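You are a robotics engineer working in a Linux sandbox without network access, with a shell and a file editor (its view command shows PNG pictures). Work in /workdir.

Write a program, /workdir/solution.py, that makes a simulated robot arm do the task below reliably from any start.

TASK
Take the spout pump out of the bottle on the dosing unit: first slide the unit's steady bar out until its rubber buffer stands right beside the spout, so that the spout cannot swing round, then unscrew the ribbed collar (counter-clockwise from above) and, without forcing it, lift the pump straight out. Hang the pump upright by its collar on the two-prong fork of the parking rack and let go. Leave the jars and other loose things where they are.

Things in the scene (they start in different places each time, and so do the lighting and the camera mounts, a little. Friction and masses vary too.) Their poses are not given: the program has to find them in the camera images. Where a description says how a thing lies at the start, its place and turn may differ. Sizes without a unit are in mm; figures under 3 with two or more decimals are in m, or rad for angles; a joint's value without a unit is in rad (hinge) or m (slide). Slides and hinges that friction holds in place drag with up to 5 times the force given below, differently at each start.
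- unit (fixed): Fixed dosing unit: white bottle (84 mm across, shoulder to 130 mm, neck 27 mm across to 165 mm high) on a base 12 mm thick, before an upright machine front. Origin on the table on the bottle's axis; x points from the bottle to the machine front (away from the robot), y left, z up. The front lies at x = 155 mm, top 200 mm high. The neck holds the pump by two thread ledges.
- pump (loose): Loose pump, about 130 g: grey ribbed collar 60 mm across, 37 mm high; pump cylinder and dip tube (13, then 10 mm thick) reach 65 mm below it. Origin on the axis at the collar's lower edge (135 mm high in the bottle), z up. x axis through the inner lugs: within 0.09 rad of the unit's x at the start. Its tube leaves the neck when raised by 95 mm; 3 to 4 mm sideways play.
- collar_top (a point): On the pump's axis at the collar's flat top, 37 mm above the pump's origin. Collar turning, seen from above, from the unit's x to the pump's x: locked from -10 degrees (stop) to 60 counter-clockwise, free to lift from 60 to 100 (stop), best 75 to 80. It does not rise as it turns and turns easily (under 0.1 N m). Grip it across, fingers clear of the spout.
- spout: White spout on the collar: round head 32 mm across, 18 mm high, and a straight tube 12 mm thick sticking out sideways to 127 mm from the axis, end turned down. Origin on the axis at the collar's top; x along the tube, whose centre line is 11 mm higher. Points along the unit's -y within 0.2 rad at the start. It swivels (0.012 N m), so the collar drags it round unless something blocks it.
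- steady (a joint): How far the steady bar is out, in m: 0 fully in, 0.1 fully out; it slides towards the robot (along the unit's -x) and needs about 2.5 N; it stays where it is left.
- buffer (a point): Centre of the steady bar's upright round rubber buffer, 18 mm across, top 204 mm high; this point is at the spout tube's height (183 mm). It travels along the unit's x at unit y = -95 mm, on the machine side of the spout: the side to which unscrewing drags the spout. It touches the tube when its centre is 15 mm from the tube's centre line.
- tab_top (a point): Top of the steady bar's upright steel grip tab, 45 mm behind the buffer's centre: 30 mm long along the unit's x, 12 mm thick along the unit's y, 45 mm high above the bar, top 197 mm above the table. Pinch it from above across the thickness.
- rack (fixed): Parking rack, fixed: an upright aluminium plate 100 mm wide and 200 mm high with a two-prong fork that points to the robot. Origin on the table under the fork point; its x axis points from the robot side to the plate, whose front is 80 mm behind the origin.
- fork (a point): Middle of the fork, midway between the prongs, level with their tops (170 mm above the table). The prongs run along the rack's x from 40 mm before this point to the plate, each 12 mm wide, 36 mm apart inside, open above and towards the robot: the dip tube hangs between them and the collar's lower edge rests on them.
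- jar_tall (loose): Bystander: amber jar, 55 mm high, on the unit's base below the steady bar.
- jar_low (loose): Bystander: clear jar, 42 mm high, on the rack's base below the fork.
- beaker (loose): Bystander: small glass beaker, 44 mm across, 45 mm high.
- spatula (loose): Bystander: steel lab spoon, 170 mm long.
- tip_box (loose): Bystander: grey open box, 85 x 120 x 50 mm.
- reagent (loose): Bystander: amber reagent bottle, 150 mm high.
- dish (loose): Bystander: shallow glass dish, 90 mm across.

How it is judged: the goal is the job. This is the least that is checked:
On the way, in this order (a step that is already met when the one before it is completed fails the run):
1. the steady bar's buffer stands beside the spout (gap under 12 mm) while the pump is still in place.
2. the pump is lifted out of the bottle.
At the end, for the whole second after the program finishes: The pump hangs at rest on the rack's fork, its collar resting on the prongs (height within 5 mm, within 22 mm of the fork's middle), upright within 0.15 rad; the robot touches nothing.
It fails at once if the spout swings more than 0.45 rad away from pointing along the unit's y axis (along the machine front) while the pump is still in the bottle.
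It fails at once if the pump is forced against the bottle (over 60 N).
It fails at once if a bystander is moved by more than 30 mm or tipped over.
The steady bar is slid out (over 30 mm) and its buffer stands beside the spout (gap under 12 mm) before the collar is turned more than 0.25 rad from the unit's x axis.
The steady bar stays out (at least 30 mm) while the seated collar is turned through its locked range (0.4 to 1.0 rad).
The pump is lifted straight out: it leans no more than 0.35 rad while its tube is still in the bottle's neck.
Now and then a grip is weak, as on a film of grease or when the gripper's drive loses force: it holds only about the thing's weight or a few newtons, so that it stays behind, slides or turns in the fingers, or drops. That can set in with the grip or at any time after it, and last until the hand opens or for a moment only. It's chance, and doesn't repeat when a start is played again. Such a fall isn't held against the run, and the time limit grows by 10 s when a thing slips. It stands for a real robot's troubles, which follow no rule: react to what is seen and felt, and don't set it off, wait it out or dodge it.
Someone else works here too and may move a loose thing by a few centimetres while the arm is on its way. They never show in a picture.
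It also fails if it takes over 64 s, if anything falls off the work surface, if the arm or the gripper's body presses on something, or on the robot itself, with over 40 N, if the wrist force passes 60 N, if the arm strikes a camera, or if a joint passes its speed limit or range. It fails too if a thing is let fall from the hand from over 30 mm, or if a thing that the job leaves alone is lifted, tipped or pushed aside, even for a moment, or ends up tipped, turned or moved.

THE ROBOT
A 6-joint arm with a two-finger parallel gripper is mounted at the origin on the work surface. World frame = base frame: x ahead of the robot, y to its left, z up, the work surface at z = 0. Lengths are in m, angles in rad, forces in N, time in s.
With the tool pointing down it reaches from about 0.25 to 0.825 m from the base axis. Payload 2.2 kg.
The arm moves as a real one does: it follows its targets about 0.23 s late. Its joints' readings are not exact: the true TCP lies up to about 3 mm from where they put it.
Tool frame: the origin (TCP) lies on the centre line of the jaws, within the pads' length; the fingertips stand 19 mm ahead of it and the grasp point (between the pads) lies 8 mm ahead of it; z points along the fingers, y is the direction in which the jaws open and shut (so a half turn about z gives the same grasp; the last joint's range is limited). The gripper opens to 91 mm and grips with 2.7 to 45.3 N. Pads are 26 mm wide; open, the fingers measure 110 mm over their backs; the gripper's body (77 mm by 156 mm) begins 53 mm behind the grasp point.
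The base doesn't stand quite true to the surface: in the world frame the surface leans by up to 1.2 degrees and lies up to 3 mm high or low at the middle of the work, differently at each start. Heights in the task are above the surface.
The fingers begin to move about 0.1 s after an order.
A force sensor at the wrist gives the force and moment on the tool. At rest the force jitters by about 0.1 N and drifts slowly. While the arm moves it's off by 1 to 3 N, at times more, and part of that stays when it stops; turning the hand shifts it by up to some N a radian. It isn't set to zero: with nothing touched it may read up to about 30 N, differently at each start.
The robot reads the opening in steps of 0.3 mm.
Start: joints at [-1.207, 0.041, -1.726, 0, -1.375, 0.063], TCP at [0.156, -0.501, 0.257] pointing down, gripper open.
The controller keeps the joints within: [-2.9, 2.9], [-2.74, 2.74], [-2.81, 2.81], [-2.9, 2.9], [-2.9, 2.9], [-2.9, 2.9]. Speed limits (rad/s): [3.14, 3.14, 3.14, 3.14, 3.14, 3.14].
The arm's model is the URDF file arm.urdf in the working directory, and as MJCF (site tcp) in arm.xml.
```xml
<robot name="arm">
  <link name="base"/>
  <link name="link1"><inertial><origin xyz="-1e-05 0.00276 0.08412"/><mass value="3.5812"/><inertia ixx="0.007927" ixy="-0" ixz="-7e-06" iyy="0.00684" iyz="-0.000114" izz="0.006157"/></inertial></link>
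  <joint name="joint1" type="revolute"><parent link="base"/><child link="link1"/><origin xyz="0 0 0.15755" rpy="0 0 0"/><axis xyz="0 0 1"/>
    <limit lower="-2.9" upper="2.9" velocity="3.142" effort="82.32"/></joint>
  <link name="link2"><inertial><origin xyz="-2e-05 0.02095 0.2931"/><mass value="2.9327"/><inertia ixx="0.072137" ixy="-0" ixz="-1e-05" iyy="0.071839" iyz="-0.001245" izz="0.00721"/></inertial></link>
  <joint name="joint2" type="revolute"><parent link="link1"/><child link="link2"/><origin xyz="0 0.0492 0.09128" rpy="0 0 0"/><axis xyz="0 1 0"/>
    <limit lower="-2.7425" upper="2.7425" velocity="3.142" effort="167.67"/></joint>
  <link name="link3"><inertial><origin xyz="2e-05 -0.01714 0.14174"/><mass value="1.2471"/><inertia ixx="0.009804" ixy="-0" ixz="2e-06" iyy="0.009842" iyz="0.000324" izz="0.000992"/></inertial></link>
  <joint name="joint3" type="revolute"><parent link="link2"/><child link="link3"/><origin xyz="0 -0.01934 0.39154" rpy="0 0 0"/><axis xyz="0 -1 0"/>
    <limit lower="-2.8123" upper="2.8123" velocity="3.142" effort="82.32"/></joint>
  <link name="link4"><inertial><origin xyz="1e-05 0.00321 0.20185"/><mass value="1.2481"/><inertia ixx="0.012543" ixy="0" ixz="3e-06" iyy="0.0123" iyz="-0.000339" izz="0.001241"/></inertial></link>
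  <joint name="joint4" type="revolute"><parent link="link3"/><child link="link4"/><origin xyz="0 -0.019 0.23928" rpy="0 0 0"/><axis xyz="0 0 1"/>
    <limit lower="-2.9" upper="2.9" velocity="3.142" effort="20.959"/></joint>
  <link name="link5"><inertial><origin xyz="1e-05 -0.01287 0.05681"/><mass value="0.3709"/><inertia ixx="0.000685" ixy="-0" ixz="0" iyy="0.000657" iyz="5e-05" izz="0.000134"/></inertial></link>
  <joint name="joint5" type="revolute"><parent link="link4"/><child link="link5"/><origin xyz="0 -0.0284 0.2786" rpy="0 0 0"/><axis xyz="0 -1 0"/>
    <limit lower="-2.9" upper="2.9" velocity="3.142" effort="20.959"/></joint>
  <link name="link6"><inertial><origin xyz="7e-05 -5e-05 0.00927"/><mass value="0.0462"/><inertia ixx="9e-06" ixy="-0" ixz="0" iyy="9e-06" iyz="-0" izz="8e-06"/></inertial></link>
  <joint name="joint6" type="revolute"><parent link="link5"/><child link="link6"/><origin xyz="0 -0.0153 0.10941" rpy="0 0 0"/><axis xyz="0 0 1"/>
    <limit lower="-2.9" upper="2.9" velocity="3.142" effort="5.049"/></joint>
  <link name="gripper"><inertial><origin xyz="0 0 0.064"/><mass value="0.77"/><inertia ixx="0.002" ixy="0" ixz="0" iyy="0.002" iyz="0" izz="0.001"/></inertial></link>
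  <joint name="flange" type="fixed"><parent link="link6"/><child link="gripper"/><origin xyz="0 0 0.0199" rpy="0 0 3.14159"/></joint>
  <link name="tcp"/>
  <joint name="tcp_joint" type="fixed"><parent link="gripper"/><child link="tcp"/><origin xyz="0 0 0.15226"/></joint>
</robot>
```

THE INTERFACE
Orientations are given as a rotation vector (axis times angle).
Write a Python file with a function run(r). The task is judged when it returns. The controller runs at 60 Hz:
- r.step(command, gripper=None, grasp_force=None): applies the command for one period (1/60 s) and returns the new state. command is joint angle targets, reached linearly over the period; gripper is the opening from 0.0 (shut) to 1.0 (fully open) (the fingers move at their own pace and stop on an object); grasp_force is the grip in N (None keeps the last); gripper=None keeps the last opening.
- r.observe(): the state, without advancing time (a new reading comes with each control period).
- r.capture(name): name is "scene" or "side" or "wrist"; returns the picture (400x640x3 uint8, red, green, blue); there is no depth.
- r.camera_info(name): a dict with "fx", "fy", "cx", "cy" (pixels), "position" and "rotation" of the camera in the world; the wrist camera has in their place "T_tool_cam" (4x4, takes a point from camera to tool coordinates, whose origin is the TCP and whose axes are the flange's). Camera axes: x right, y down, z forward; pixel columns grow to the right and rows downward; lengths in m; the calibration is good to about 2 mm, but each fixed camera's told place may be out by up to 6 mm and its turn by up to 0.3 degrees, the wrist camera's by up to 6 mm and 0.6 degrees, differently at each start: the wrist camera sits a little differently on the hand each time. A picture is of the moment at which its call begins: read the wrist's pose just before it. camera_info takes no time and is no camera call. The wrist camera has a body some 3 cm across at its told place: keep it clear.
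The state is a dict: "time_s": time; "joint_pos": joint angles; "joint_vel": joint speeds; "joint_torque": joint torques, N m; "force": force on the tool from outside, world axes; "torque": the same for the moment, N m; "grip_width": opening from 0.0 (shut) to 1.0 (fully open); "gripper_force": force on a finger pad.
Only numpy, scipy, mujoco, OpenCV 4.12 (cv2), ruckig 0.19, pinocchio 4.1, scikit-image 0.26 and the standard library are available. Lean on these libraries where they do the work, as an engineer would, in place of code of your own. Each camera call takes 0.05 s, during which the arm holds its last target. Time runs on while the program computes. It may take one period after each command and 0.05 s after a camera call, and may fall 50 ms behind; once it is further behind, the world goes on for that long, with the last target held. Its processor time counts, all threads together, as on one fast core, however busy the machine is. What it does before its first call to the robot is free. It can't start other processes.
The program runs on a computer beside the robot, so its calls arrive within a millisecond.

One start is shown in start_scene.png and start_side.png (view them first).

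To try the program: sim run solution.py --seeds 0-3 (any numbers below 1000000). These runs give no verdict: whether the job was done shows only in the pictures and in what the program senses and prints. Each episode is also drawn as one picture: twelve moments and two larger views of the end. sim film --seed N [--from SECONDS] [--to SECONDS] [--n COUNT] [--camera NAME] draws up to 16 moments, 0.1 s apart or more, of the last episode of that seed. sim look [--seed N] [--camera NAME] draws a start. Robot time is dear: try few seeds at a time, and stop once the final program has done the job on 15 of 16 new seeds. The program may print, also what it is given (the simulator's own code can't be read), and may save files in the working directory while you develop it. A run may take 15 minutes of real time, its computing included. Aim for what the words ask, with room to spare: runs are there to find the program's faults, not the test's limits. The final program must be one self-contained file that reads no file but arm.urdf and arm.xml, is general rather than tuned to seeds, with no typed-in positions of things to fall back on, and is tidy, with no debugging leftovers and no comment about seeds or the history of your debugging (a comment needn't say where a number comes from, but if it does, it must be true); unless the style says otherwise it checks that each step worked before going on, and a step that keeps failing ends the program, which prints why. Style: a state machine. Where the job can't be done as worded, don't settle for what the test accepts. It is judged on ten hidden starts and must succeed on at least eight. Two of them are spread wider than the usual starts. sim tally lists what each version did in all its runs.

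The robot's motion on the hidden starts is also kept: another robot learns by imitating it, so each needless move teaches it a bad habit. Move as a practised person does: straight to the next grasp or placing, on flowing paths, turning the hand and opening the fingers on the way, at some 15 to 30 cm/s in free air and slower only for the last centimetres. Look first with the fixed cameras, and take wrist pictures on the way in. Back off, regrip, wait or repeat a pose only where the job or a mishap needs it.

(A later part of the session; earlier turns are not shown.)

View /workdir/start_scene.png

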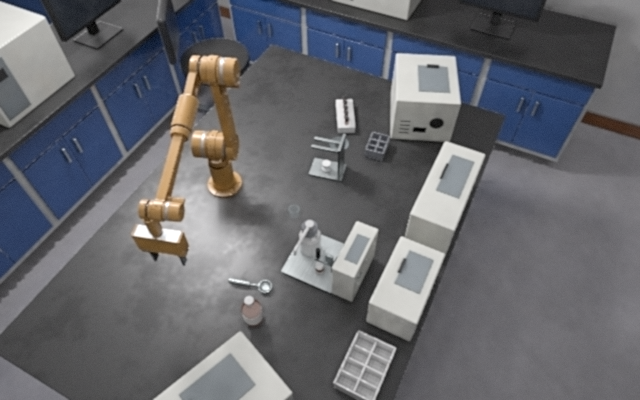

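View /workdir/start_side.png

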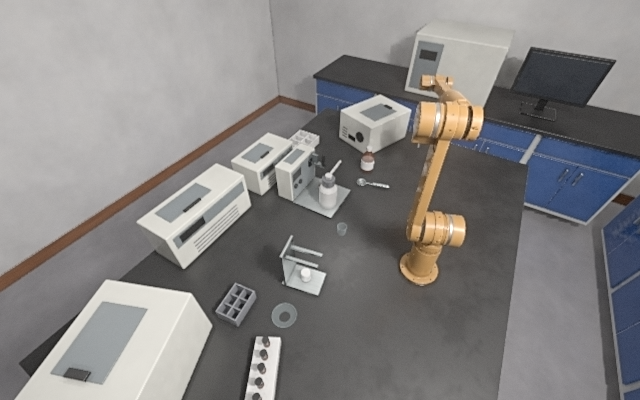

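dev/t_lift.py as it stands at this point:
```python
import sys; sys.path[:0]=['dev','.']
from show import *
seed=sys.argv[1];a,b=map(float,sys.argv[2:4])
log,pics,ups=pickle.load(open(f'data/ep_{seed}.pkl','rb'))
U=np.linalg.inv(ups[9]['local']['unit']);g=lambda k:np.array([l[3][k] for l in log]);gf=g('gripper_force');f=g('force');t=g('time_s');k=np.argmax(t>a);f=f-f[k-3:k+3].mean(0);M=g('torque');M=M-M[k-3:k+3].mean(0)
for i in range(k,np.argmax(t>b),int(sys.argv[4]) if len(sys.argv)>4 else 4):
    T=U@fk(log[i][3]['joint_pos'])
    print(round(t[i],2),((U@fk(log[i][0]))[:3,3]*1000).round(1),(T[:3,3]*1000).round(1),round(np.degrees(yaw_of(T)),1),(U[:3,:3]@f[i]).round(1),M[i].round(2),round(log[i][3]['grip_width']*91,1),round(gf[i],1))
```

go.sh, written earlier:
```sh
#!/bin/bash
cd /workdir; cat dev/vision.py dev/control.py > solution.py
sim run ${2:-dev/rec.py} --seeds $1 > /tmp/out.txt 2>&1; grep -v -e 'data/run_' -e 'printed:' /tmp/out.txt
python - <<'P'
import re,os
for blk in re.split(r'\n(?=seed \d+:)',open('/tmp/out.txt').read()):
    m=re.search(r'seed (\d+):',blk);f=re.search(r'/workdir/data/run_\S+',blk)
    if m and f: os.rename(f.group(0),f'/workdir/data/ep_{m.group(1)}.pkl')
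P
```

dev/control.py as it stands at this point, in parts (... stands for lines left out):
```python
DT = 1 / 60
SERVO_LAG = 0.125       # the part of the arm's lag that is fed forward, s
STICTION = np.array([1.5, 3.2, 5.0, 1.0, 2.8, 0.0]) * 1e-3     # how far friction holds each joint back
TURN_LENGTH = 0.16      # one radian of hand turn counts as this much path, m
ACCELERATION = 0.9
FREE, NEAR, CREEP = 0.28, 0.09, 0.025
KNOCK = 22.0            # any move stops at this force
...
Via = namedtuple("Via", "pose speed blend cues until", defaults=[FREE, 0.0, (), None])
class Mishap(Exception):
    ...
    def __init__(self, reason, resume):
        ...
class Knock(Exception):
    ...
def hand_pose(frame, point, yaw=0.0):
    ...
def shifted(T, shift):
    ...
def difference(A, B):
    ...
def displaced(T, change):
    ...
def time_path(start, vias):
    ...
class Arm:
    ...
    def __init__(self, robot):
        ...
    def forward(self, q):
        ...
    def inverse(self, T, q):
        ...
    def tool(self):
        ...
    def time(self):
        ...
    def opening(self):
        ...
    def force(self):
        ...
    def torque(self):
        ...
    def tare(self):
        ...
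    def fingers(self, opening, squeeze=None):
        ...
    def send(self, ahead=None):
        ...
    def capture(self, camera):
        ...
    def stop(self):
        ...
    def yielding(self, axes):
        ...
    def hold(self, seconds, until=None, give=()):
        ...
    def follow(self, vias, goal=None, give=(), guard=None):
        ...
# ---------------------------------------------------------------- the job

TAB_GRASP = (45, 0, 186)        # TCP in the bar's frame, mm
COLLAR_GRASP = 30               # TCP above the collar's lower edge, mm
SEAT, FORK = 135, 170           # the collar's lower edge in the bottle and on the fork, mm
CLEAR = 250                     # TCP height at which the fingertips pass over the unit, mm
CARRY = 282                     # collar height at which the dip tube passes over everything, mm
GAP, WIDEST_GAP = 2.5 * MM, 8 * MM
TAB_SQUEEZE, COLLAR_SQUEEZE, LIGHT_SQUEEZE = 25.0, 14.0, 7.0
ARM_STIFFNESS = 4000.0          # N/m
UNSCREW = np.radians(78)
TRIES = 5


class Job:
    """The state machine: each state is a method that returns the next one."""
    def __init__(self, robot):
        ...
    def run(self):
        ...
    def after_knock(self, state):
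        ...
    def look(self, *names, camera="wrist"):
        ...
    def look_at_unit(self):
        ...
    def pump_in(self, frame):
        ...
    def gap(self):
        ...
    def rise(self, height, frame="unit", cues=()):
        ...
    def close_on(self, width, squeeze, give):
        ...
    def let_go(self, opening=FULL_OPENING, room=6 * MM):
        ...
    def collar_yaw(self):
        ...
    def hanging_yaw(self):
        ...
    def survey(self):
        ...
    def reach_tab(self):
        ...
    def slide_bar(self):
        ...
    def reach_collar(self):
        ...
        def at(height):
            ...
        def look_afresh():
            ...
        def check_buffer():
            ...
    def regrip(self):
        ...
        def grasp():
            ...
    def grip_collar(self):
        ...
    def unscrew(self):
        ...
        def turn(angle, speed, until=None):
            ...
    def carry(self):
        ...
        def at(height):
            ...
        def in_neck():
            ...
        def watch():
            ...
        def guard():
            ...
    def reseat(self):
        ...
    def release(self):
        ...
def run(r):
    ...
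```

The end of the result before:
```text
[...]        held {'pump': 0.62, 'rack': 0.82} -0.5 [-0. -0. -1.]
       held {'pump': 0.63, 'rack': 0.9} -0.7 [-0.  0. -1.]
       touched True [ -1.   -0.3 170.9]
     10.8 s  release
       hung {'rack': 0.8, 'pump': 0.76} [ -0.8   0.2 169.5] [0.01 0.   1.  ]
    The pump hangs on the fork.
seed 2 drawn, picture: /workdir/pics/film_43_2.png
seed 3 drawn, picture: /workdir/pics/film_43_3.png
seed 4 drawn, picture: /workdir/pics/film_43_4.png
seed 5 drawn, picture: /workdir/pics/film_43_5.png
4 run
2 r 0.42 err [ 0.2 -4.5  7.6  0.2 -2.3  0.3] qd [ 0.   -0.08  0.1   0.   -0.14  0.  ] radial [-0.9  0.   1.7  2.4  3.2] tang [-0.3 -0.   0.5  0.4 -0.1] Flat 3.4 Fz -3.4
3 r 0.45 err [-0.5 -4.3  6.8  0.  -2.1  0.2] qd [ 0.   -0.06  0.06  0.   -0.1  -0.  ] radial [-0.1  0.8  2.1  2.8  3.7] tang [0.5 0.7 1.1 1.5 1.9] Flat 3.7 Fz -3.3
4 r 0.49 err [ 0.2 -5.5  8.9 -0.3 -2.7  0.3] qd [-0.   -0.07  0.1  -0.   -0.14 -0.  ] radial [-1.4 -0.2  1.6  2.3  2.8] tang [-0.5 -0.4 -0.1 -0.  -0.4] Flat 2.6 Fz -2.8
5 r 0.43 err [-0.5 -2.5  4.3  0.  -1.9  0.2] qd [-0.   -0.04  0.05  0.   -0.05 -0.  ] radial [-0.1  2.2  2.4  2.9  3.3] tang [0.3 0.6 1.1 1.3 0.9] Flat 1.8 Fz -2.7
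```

```bash
cd /workdir; python dev/show.py 4 >/dev/null
```

View /workdir/pics/film_43_4.png

View /tmp/p.png

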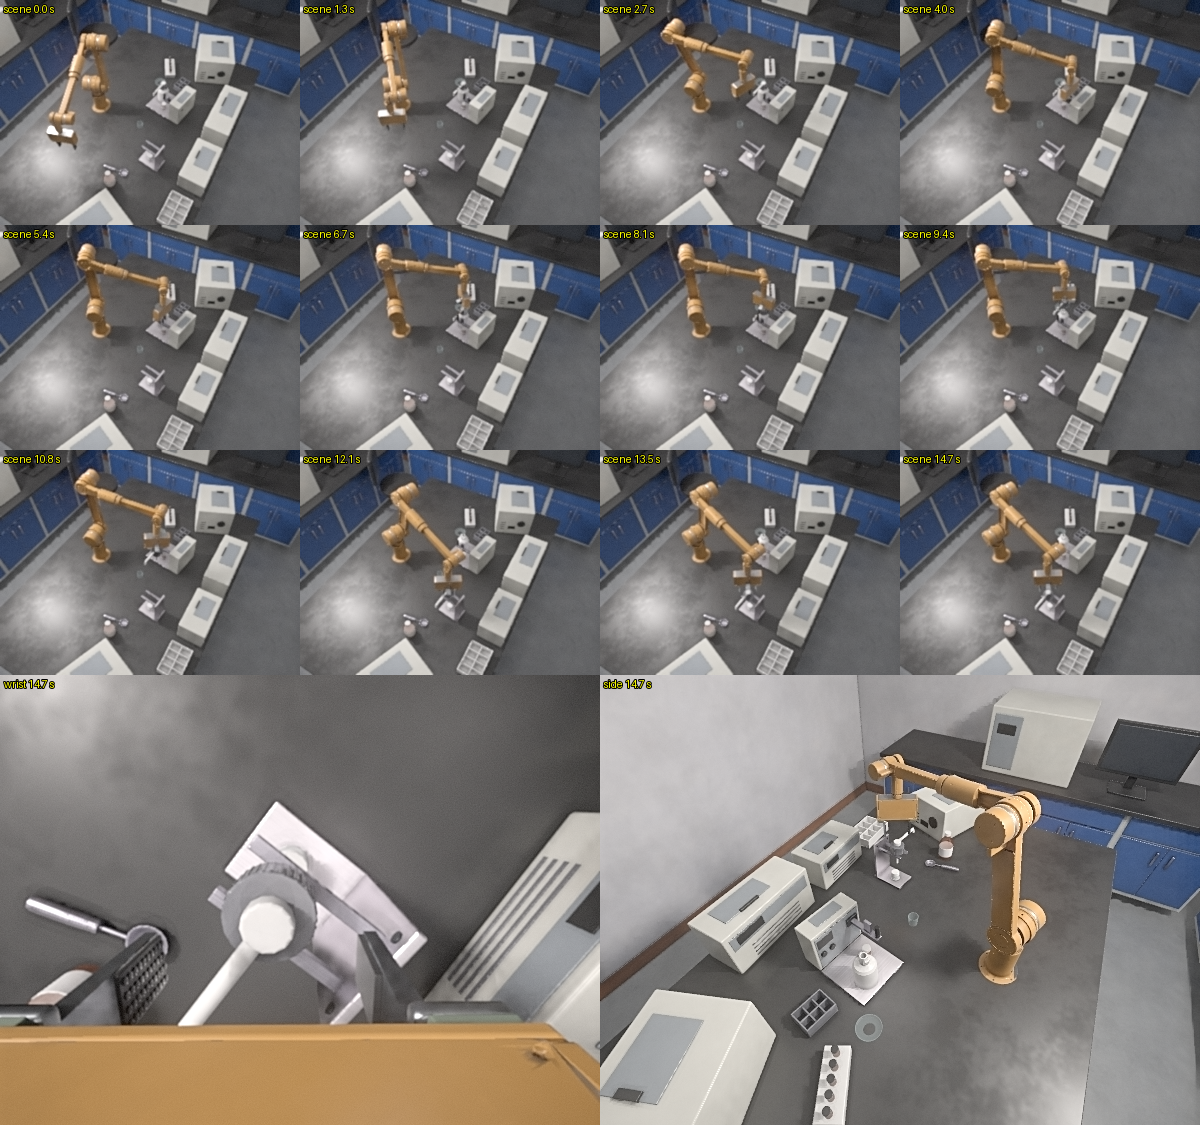

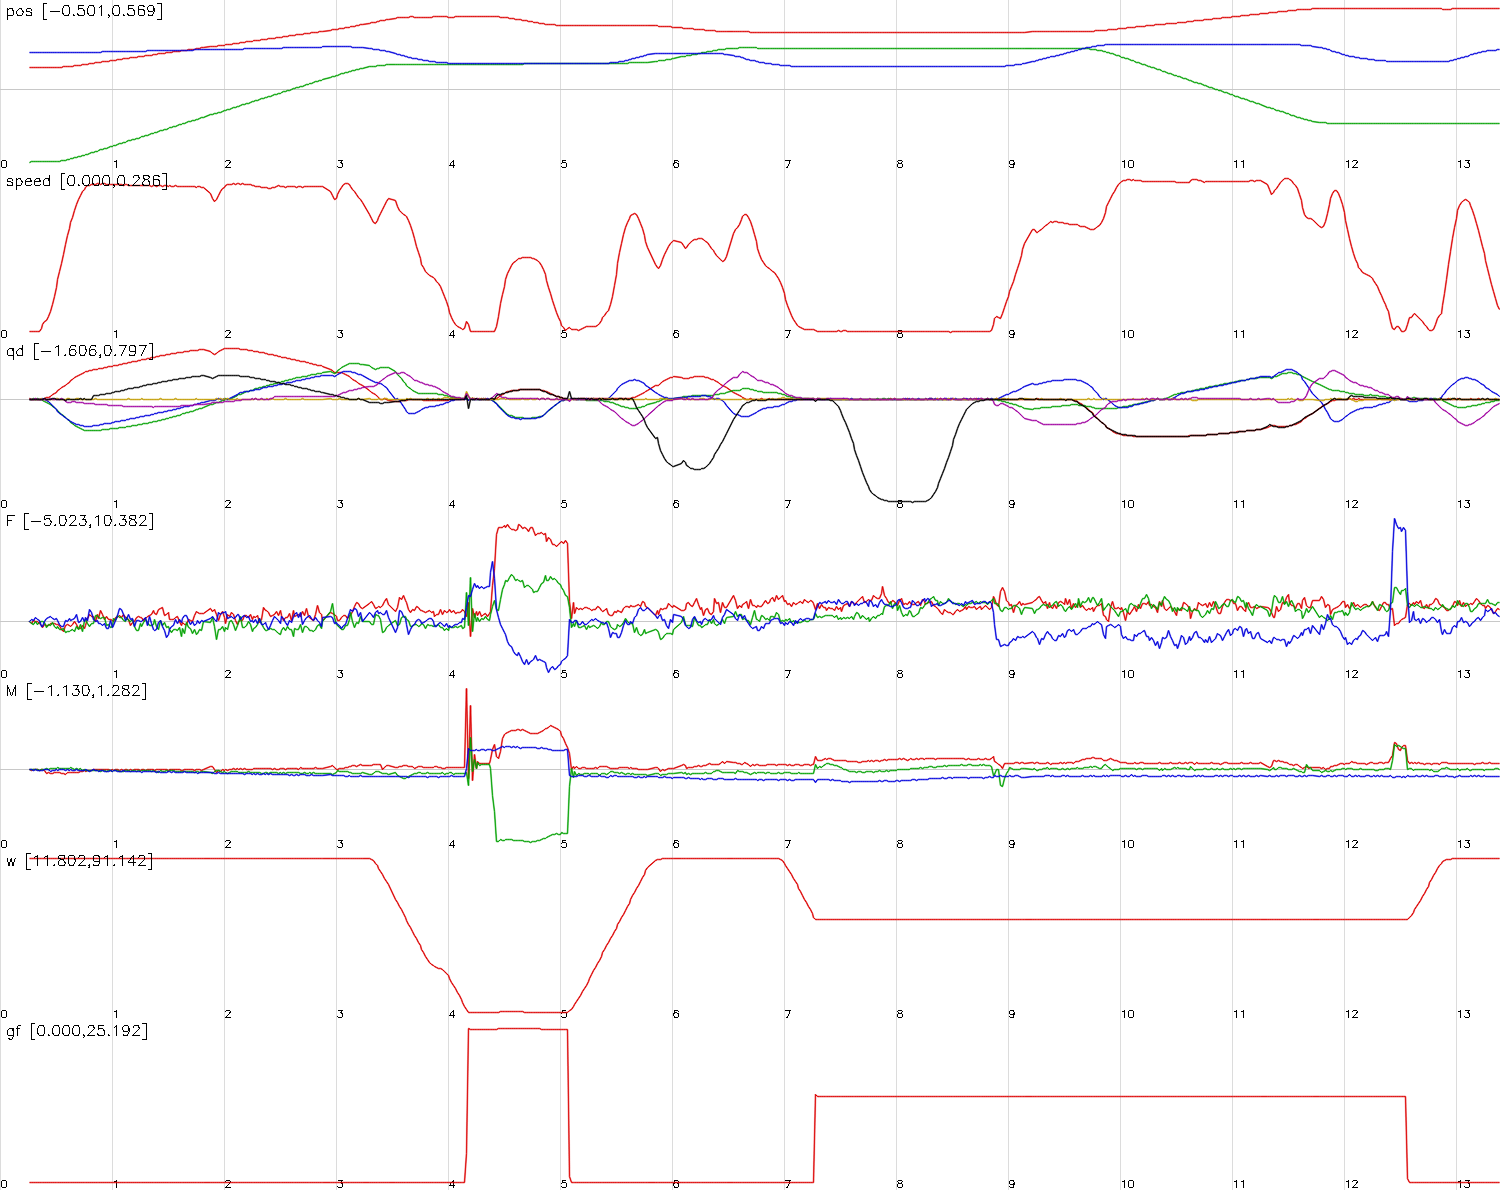

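```bash
cd /workdir; sed -i 's/^GAP, WIDEST_GAP = 2.5 \* MM, 8 \* MM/GAP, WIDEST_GAP = 3.5 * MM, 8.5 * MM/; s/^ARM_STIFFNESS = 4000.0/ARM_STIFFNESS = 6000.0/' dev/control.py; dev/go.sh 6-17 | grep -v -E 'survey|drawn|  (reach_tab|slide_bar|reach_collar|grip_collar|unscrew|carry)$'
```

```text
seed 6: ran (14.67 s, 0.07 s of it while the program computed)
  peaks (forces smoothed over 0.04 s; joint_speed as a share of its limit): {'wrist_N': 13.37, 'joint_speed': 0.51}
       bar [(0.66, 18.1), (0.7, 19.5)] gap 3.0
       held {'pump': 0.66, 'rack': None} -0.9 [ 0. -0. -1.]
       held {'pump': 0.59, 'rack': 0.76} -0.1 [-0.  0. -1.]
       held {'pump': 0.65, 'rack': 0.83} -1.5 [ 0.    0.01 -1.  ]
       touched True [ -1.3   0.  171.9]
     12.4 s  release
       hung {'rack': 0.81, 'pump': 0.77} [ -1.2  -0.1 170.6] [-0.   -0.01  1.  ]
    The pump hangs on the fork.
seed 7: ran (12.61 s, 0.07 s of it while the program computed)
  peaks (forces smoothed over 0.04 s; joint_speed as a share of its limit): {'wrist_N': 9.49, 'joint_speed': 0.51}
       bar [(0.61, 9.8), (0.4, 10.2)] gap 1.5
       held {'pump': 0.73, 'rack': 0.73} 0.2 [-0.  0. -1.]
       held {'pump': 0.66, 'rack': 0.72} -0.1 [-0.  0. -1.]
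       held {'pump': 0.68, 'rack': 0.57} 0.1 [-0.01 -0.   -1.  ]
       touched True [ -1.5   2.1 169.7]
     10.3 s  release
       hung {'rack': 0.65, 'pump': 0.82} [ -1.1   2.7 167.7] [ 0.01 -0.01  1.  ]
    The pump hangs on the fork.
seed 8: ran (13.94 s, 0.06 s of it while the program computed)
  peaks (forces smoothed over 0.04 s; joint_speed as a share of its limit): {'wrist_N': 13.86, 'joint_speed': 0.51}
       bar [(0.82, 4.2), (0.63, 4.6)] gap 2.0
       held {'pump': 0.6, 'rack': None} -0.8 [-0. -0. -1.]
       held {'pump': 0.65, 'rack': 0.84} -0.4 [-0.   -0.01 -1.  ]
       held {'pump': 0.65, 'rack': 0.9} -0.5 [-0.  0. -1.]
       touched True [ -1.1  -0.  171.1]
     11.7 s  release
       hung {'rack': 0.81, 'pump': 0.76} [ -0.4  -0.7 169.9] [ 0.   -0.01  1.  ]
    The pump hangs on the fork.
seed 9: ran (13.56 s, 0.06 s of it while the program computed)
  peaks (forces smoothed over 0.04 s; joint_speed as a share of its limit): {'wrist_N': 10.75, 'joint_speed': 0.51}
       bar [(0.6, 12.6), (0.53, 13.7)] gap 0.1
       held {'pump': 0.63, 'rack': None} -0.1 [ 0.  0. -1.]
       held {'pump': 0.59, 'rack': 0.71} -0.9 [ 0.  0. -1.]
       held {'pump': 0.54, 'rack': 0.71} -0.6 [-0. -0. -1.]
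       touched True [ -1.3   0.9 169.4]
     11.3 s  release
       hung {'rack': 0.62, 'pump': 0.75} [ -2.1   1.8 168.3] [0.01 0.   1.  ]
    The pump hangs on the fork.
seed 10: ran (14.18 s, 0.1 s of it while the program computed)
  peaks (forces smoothed over 0.04 s; joint_speed as a share of its limit): {'wrist_N': 9.96, 'joint_speed': 0.51}
       bar [(0.69, 21.3), (0.7, 22.8)] gap 1.7
       held {'pump': 0.75, 'rack': None} -1.6 [ 0.01 -0.01 -1.  ]
       held {'pump': 0.57, 'rack': 0.85} -1.1 [ 0. -0. -1.]
       held {'pump': 0.66, 'rack': 0.77} -0.9 [ 0. -0. -1.]
       touched True [ -1.3  -0.4 170.3]
     11.9 s  release
       hung {'rack': 0.71, 'pump': 0.79} [ -1.5  -0.2 169.3] [ 0. -0.  1.]
    The pump hangs on the fork.
seed 11: ran (14.92 s, 0.06 s of it while the program computed)
  peaks (forces smoothed over 0.04 s; joint_speed as a share of its limit): {'wrist_N': 9.55, 'joint_speed': 0.51}
       bar [(0.69, 14.4), (0.61, 15.0)] gap 2.0
       held {'pump': 0.68, 'rack': None} 0.3 [-0. -0. -1.]
       held {'pump': 0.67, 'rack': None} 0.6 [-0.01 -0.01 -1.  ]
       held {'pump': 0.7, 'rack': 0.8} 1.5 [-0.01 -0.01 -1.  ]
       touched True [ -1.1   0.1 169.7]
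     12.6 s  release
       hung {'rack': 0.78, 'pump': 0.77} [ -0.9  -0.6 169.8] [-0.   -0.02  1.  ]
    The pump hangs on the fork.
seed 12: ran (13.55 s, 0.1 s of it while the program computed)
  peaks (forces smoothed over 0.04 s; joint_speed as a share of its limit): {'wrist_N': 11.03, 'joint_speed': 0.51}
       bar [(0.77, 1.1), (0.47, 2.5)] gap -0.6
       held {'pump': 0.64, 'rack': None} 0.7 [-0.01  0.   -1.  ]
       held {'pump': 0.58, 'rack': 0.77} -0.3 [-0.01  0.01 -1.  ]
       held {'pump': 0.59, 'rack': 0.79} -0.2 [-0.01  0.01 -1.  ]
       touched True [ -0.5  -1.1 170.1]
     11.3 s  release
       hung {'rack': 0.76, 'pump': 0.67} [ -0.4  -0.5 167.1] [ 0.   -0.02  1.  ]
    The pump hangs on the fork.
seed 13: ran (13.12 s, 0.08 s of it while the program computed)
  peaks (forces smoothed over 0.04 s; joint_speed as a share of its limit): {'wrist_N': 13.72, 'joint_speed': 0.51}
       bar [(0.64, 7.3), (0.59, 8.0)] gap 2.4
       held {'pump': 0.64, 'rack': None} 0.9 [-0.01 -0.   -1.  ]
       held {'pump': 0.64, 'rack': 0.69} 1.3 [-0.03 -0.01 -1.  ]
       held {'pump': 0.55, 'rack': 0.73} 1.3 [-0.02 -0.01 -1.  ]
       touched True [ -1.2  -0.  167.2]
     10.8 s  release
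       hung {'rack': 0.76, 'pump': 0.74} [ -1.6   0.5 168. ] [ 0.   -0.01  1.  ]
    The pump hangs on the fork.
seed 14: ran (13.97 s, 0.07 s of it while the program computed)
  peaks (forces smoothed over 0.04 s; joint_speed as a share of its limit): {'wrist_N': 13.83, 'joint_speed': 0.56}
       bar [(0.56, 22.6), (0.47, 22.5)] gap 1.6
       held {'pump': 0.57, 'rack': None} 0.1 [-0.    0.01 -1.  ]
       held {'pump': 0.61, 'rack': 0.8} -0.6 [-0.01  0.02 -1.  ]
       held {'pump': 0.56, 'rack': 0.75} -2.3 [-0.    0.02 -1.  ]
       touched True [ -1.1   0.8 173.7]
     11.7 s  release
       hung {'rack': 0.69, 'pump': 0.69} [ -1.2   1.  172.5] [-0.   -0.02  1.  ]
    The pump hangs on the fork.
seed 15: ran (14.83 s, 0.07 s of it while the program computed)
  peaks (forces smoothed over 0.04 s; joint_speed as a share of its limit): {'wrist_N': 11.67, 'joint_speed': 0.51}
       bar [(0.57, 24.8), (0.61, 25.7)] gap 1.4
       held {'pump': 0.6, 'rack': None} -0.1 [-0.03 -0.   -1.  ]
       held {'pump': 0.7, 'rack': None} -1.5 [-0.03 -0.01 -1.  ]
       held {'pump': 0.66, 'rack': 0.61} -1.0 [-0.01  0.   -1.  ]
       touched True [ -1.3  -0.7 170.8]
     12.6 s  release
       hung {'rack': 0.73, 'pump': 0.71} [ -0.2  -2.2 167.2] [ 0.01 -0.02  1.  ]
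    The pump hangs on the fork.
seed 16: ran (13.0 s, 0.08 s of it while the program computed)
  peaks (forces smoothed over 0.04 s; joint_speed as a share of its limit): {'wrist_N': 9.27, 'joint_speed': 0.51}
       bar [(0.72, 13.2), (0.69, 13.3)] gap 1.6
       held {'pump': 0.62, 'rack': 0.55} -0.5 [-0.   -0.01 -1.  ]
       held {'pump': 0.52, 'rack': 0.7} -0.4 [-0.01 -0.01 -1.  ]
       held {'pump': 0.56, 'rack': 0.74} -0.6 [-0. -0. -1.]
       touched True [ -1.2   0.1 169. ]
     10.7 s  release
       hung {'rack': 0.69, 'pump': 0.7} [ -0.9   0.4 166.6] [ 0.   -0.02  1.  ]
    The pump hangs on the fork.
seed 17: ran (10.51 s, 0.07 s of it while the program computed)
  peaks (forces smoothed over 0.04 s; joint_speed as a share of its limit): {'wrist_N': 23.99, 'joint_speed': 0.51}
       bar [(0.64, 18.4), (0.56, 19.8)] gap 1.2
      9.2 s  carry failed: the collar is still locked
      9.2 s  reseat
      9.2 s  reseat failed: 22 N on the hand
    Giving up in reseat: 22 N on the hand.
12 run
```

```bash
cd /workdir; python dev/t_lift.py 17 7.0 9.2 3; python dev/show.py 17 | tail -5
```

View /tmp/p.png

```text
7.01 [ -2.7   0.3 160.8] [ -2.2   1.5 167.9] 53.3 [-0.1 -0.1 -0. ] [-0.   -0.01 -0.  ] 88.5 0.0
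7.06 [ -2.6   0.3 161.3] [ -2.7   1.3 164.8] 53.3 [-0.4  0.1  0.4] [-0.01 -0.    0.01] 84.3 0.0
7.11 [ -2.6   0.3 161.3] [ -2.8   1.2 163.2] 53.3 [-0.4  0.   0.5] [-0.01 -0.    0.  ] 79.0 0.0
7.16 [ -2.6   0.3 161.3] [ -2.8   1.2 162.6] 53.3 [-0.2 -0.1  0.6] [-0.01 -0.01  0.01] 73.8 0.0
7.21 [ -2.6   0.2 161.3] [ -2.7   1.3 162.4] 53.3 [-0.5 -0.3  0.8] [-0.01 -0.01 -0.01] 68.2 0.0
7.26 [ -2.6   0.2 161.3] [ -2.6   1.3 162.3] 53.3 [-0.2 -0.7  1.1] [-0.06 -0.02 -0.01] 62.6 0.1
7.31 [ -2.6   0.2 161.3] [ -2.6   1.4 162.3] 53.3 [-0.5  0.2  1.9] [0.02 0.04 0.  ] 59.3 14.0
7.36 [ -2.6   0.2 161.3] [ -2.6   1.4 162.3] 53.3 [-0.5 -0.   2. ] [0.02 0.03 0.01] 59.3 14.0
7.41 [ -2.6   0.2 161.3] [ -2.6   1.4 162.3] 53.3 [-0.3  0.2  2.4] [ 0.04  0.   -0.  ] 59.3 14.0
7.46 [ -2.6   0.2 161.3] [ -2.6   1.3 162.3] 53.4 [-0.5  0.7  2.8] [ 0.13  0.03 -0.  ] 59.3 14.0
7.51 [ -2.6   0.2 161.3] [ -2.5   1.1 162.3] 53.7 [-0.6  0.9  3.3] [ 0.11  0.03 -0.01] 59.3 14.0
7.56 [ -2.6   0.3 161.3] [ -2.5   0.9 162.3] 54.4 [-0.3  0.8  3.2] [ 0.08  0.02 -0.02] 59.3 14.0
7.61 [ -2.6   0.3 161.3] [ -2.4   0.8 162.3] 55.8 [-0.8  0.2  3.9] [ 0.03  0.03 -0.05] 59.3 14.0
7.66 [ -2.6   0.3 161.4] [ -2.3   0.6 162.3] 57.9 [ 0.  -0.2  4.2] [-0.    0.02 -0.04] 59.3 14.0
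7.71 [ -2.6   0.3 161.4] [ -2.3   0.5 162.3] 60.8 [-0.8 -0.3  3.5] [-0.02  0.04 -0.06] 59.3 14.0
7.76 [ -2.6   0.3 161.4] [ -2.3   0.5 162.3] 64.4 [-0.3 -0.3  3.7] [-0.04  0.03 -0.08] 59.3 14.0
7.81 [ -2.6   0.3 161.4] [ -2.3   0.5 162.3] 68.4 [-0.1 -0.4  3.3] [-0.05  0.04 -0.09] 59.3 14.0
7.86 [ -2.6   0.3 161.4] [ -2.3   0.4 162.3] 72.8 [ 0.5 -0.3  3. ] [-0.07  0.05 -0.11] 59.3 14.0
7.91 [ -2.6   0.3 161.4] [ -2.2   0.4 162.3] 77.3 [0.  0.  3.1] [-0.07  0.06 -0.13] 59.3 14.0
7.96 [ -2.6   0.3 161.4] [ -2.2   0.4 162.3] 81.8 [-0.5 -0.   3.5] [-0.09  0.1  -0.16] 59.3 14.0
8.01 [ -2.6   0.3 161.4] [ -2.2   0.4 162.3] 86.4 [-0.1 -1.1  3.7] [-0.11  0.11 -0.19] 59.3 14.0
8.06 [ -2.6   0.3 161.4] [ -2.3   0.4 162.3] 90.9 [-0.  -0.5  4.2] [-0.1   0.13 -0.21] 59.3 14.0
8.11 [ -3.1   0.4 160.6] [ -2.3   0.4 162.3] 95.5 [ 0.1 -0.2  3.7] [-0.11  0.15 -0.24] 59.3 14.0
8.16 [ -4.4   0.5 158. ] [ -2.3   0.4 162.3] 99.8 [ 0.3 -0.4  4. ] [-0.11  0.17 -0.24] 59.3 14.0
8.21 [ -4.4   0.4 158.2] [ -2.3   0.4 162.3] 101.4 [-0.3 -0.4  4.5] [-0.13  0.21 -0.26] 59.3 14.0
8.26 [ -4.1   0.4 158.8] [ -2.2   0.4 162.2] 100.7 [-0.4 -0.3  8.9] [-0.12  0.22 -0.22] 59.3 14.0
8.31 [ -3.6   0.5 160.7] [ -2.    0.6 162.2] 98.8 [-0.2 -0.3 10.5] [-0.12  0.2  -0.21] 59.3 14.0
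8.36 [ -3.    0.6 162.9] [ -1.8   0.6 162.2] 96.3 [-0.2 -0.2  9.8] [-0.08  0.13 -0.2 ] 59.3 14.0
8.41 [ -2.5   0.7 164.8] [ -1.8   0.6 162.2] 93.4 [ 0.5 -0.2  9.1] [-0.05  0.09 -0.17] 59.3 14.0
8.46 [ -1.5   1.  166.4] [ -1.8   0.6 162.2] 90.2 [-0.5 -0.1  9.6] [-0.05  0.09 -0.15] 59.3 14.0
8.51 [ -0.6   1.3 167.8] [ -1.9   0.7 162.2] 87.0 [-0.  -0.2 10.4] [-0.1   0.04 -0.13] 59.3 14.0
8.56 [  0.    1.5 168.3] [ -1.9   0.8 162.2] 83.9 [ 0.2 -0.5 10.8] [-0.05  0.04 -0.13] 59.3 14.0
8.61 [ -0.3   1.2 167.9] [ -1.9   0.8 162.2] 81.2 [ 0.3 -0.1 11.1] [ 0.01  0.04 -0.1 ] 59.3 14.0
8.66 [ -0.5   1.2 167.9] [ -1.9   0.8 162.2] 79.1 [-0.4  0.6 11.6] [ 0.04  0.06 -0.08] 59.3 14.0
8.71 [ -0.5   1.2 168. ] [ -1.9   0.7 162.2] 77.7 [ 0.3  0.9 11.2] [ 0.06  0.06 -0.08] 59.3 14.0
8.76 [ -0.6   1.2 168.1] [ -1.9   0.7 162.2] 77.0 [-0.5  1.  11.3] [ 0.08  0.07 -0.07] 59.3 14.0
8.81 [ -0.6   1.1 169. ] [ -1.9   0.6 162.2] 76.6 [-0.2  0.9 11.7] [ 0.09  0.06 -0.07] 59.3 14.0
8.86 [ -0.6   1.1 170.5] [ -1.8   0.6 162.2] 76.3 [-0.1  0.8 11.4] [ 0.09  0.06 -0.06] 59.3 14.0
8.91 [ -0.6   1.  172.3] [ -1.9   0.6 162.2] 76.2 [1.  1.1 7.1] [ 0.12 -0.14 -0.08] 59.3 14.0
8.96 [ -0.5   0.9 173.9] [ -1.9   0.6 162.3] 76.2 [0.9 0.9 4.4] [ 0.1  -0.12 -0.09] 59.3 14.0
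9.01 [ -0.5   0.8 175.4] [ -2.5   0.1 162.3] 76.1 [0.8 0.1 0.7] [ 0.01 -0.07 -0.1 ] 59.3 14.0
9.06 [ -0.5   0.7 179.1] [ -3.5  -0.5 162.7] 76.1 [ 2.9  0.7 -2.4] [ 0.15 -0.44 -0.1 ] 59.3 14.0
9.11 [ -0.5   0.7 186.9] [ -3.4  -0.6 164.2] 76.0 [ 2.3  0.3 -2.4] [ 0.1  -0.35 -0.1 ] 59.3 14.0
9.16 [ -0.6   0.6 197.7] [ -3.4  -0.6 166.7] 76.0 [  6.8   2.2 -22.9] [ 0.31 -1.06 -0.11] 59.3 14.0
3.24 wrist {'unit': 0.71, 'pump': 0.62, 'bar': 0.84} U [513.9 222.    2.8] -0.054 R [ 544.2 -214.    -2.8] bar 80.2 P [  0.1   0.2 135.2] -1.553 view [-0.3 -0.3  0.1]
3.48 wrist {'unit': 0.75, 'pump': None, 'bar': 0.77} U [514.6 221.2   3.3] -0.054 R [ 544.5 -214.1   -2.7] bar 79.1 P [  0.3   0.4 135.2] -1.554 view [-0.3 -0.2 -0. ]
5.81 wrist {'unit': 0.56, 'pump': 0.57, 'bar': 0.64} U [515.3 220.8   3.3] -0.051 R [ 544.7 -214.    -3. ] bar 18.4 P [ -0.2   0.5 135.6] -1.558 view [-0.2 -0.   0.3]
6.04 wrist {'unit': 0.63, 'pump': 0.69, 'bar': 0.56} U [515.  220.5   3.5] -0.05 R [ 544.7 -213.9   -3. ] bar 19.8 P [ -0.4   0.8 135.6] -1.544 view [0.2 0.  0. ]
6.49 wrist {'unit': 0.82, 'pump': 0.71, 'bar': 0.74} U [516.3 220.9   4. ] -0.051 R [ 545.2 -213.3   -3.2] bar 20.1 P [ -0.8   0.7 135.6] -1.543 view [-0.1 -0.3  0.1]
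```

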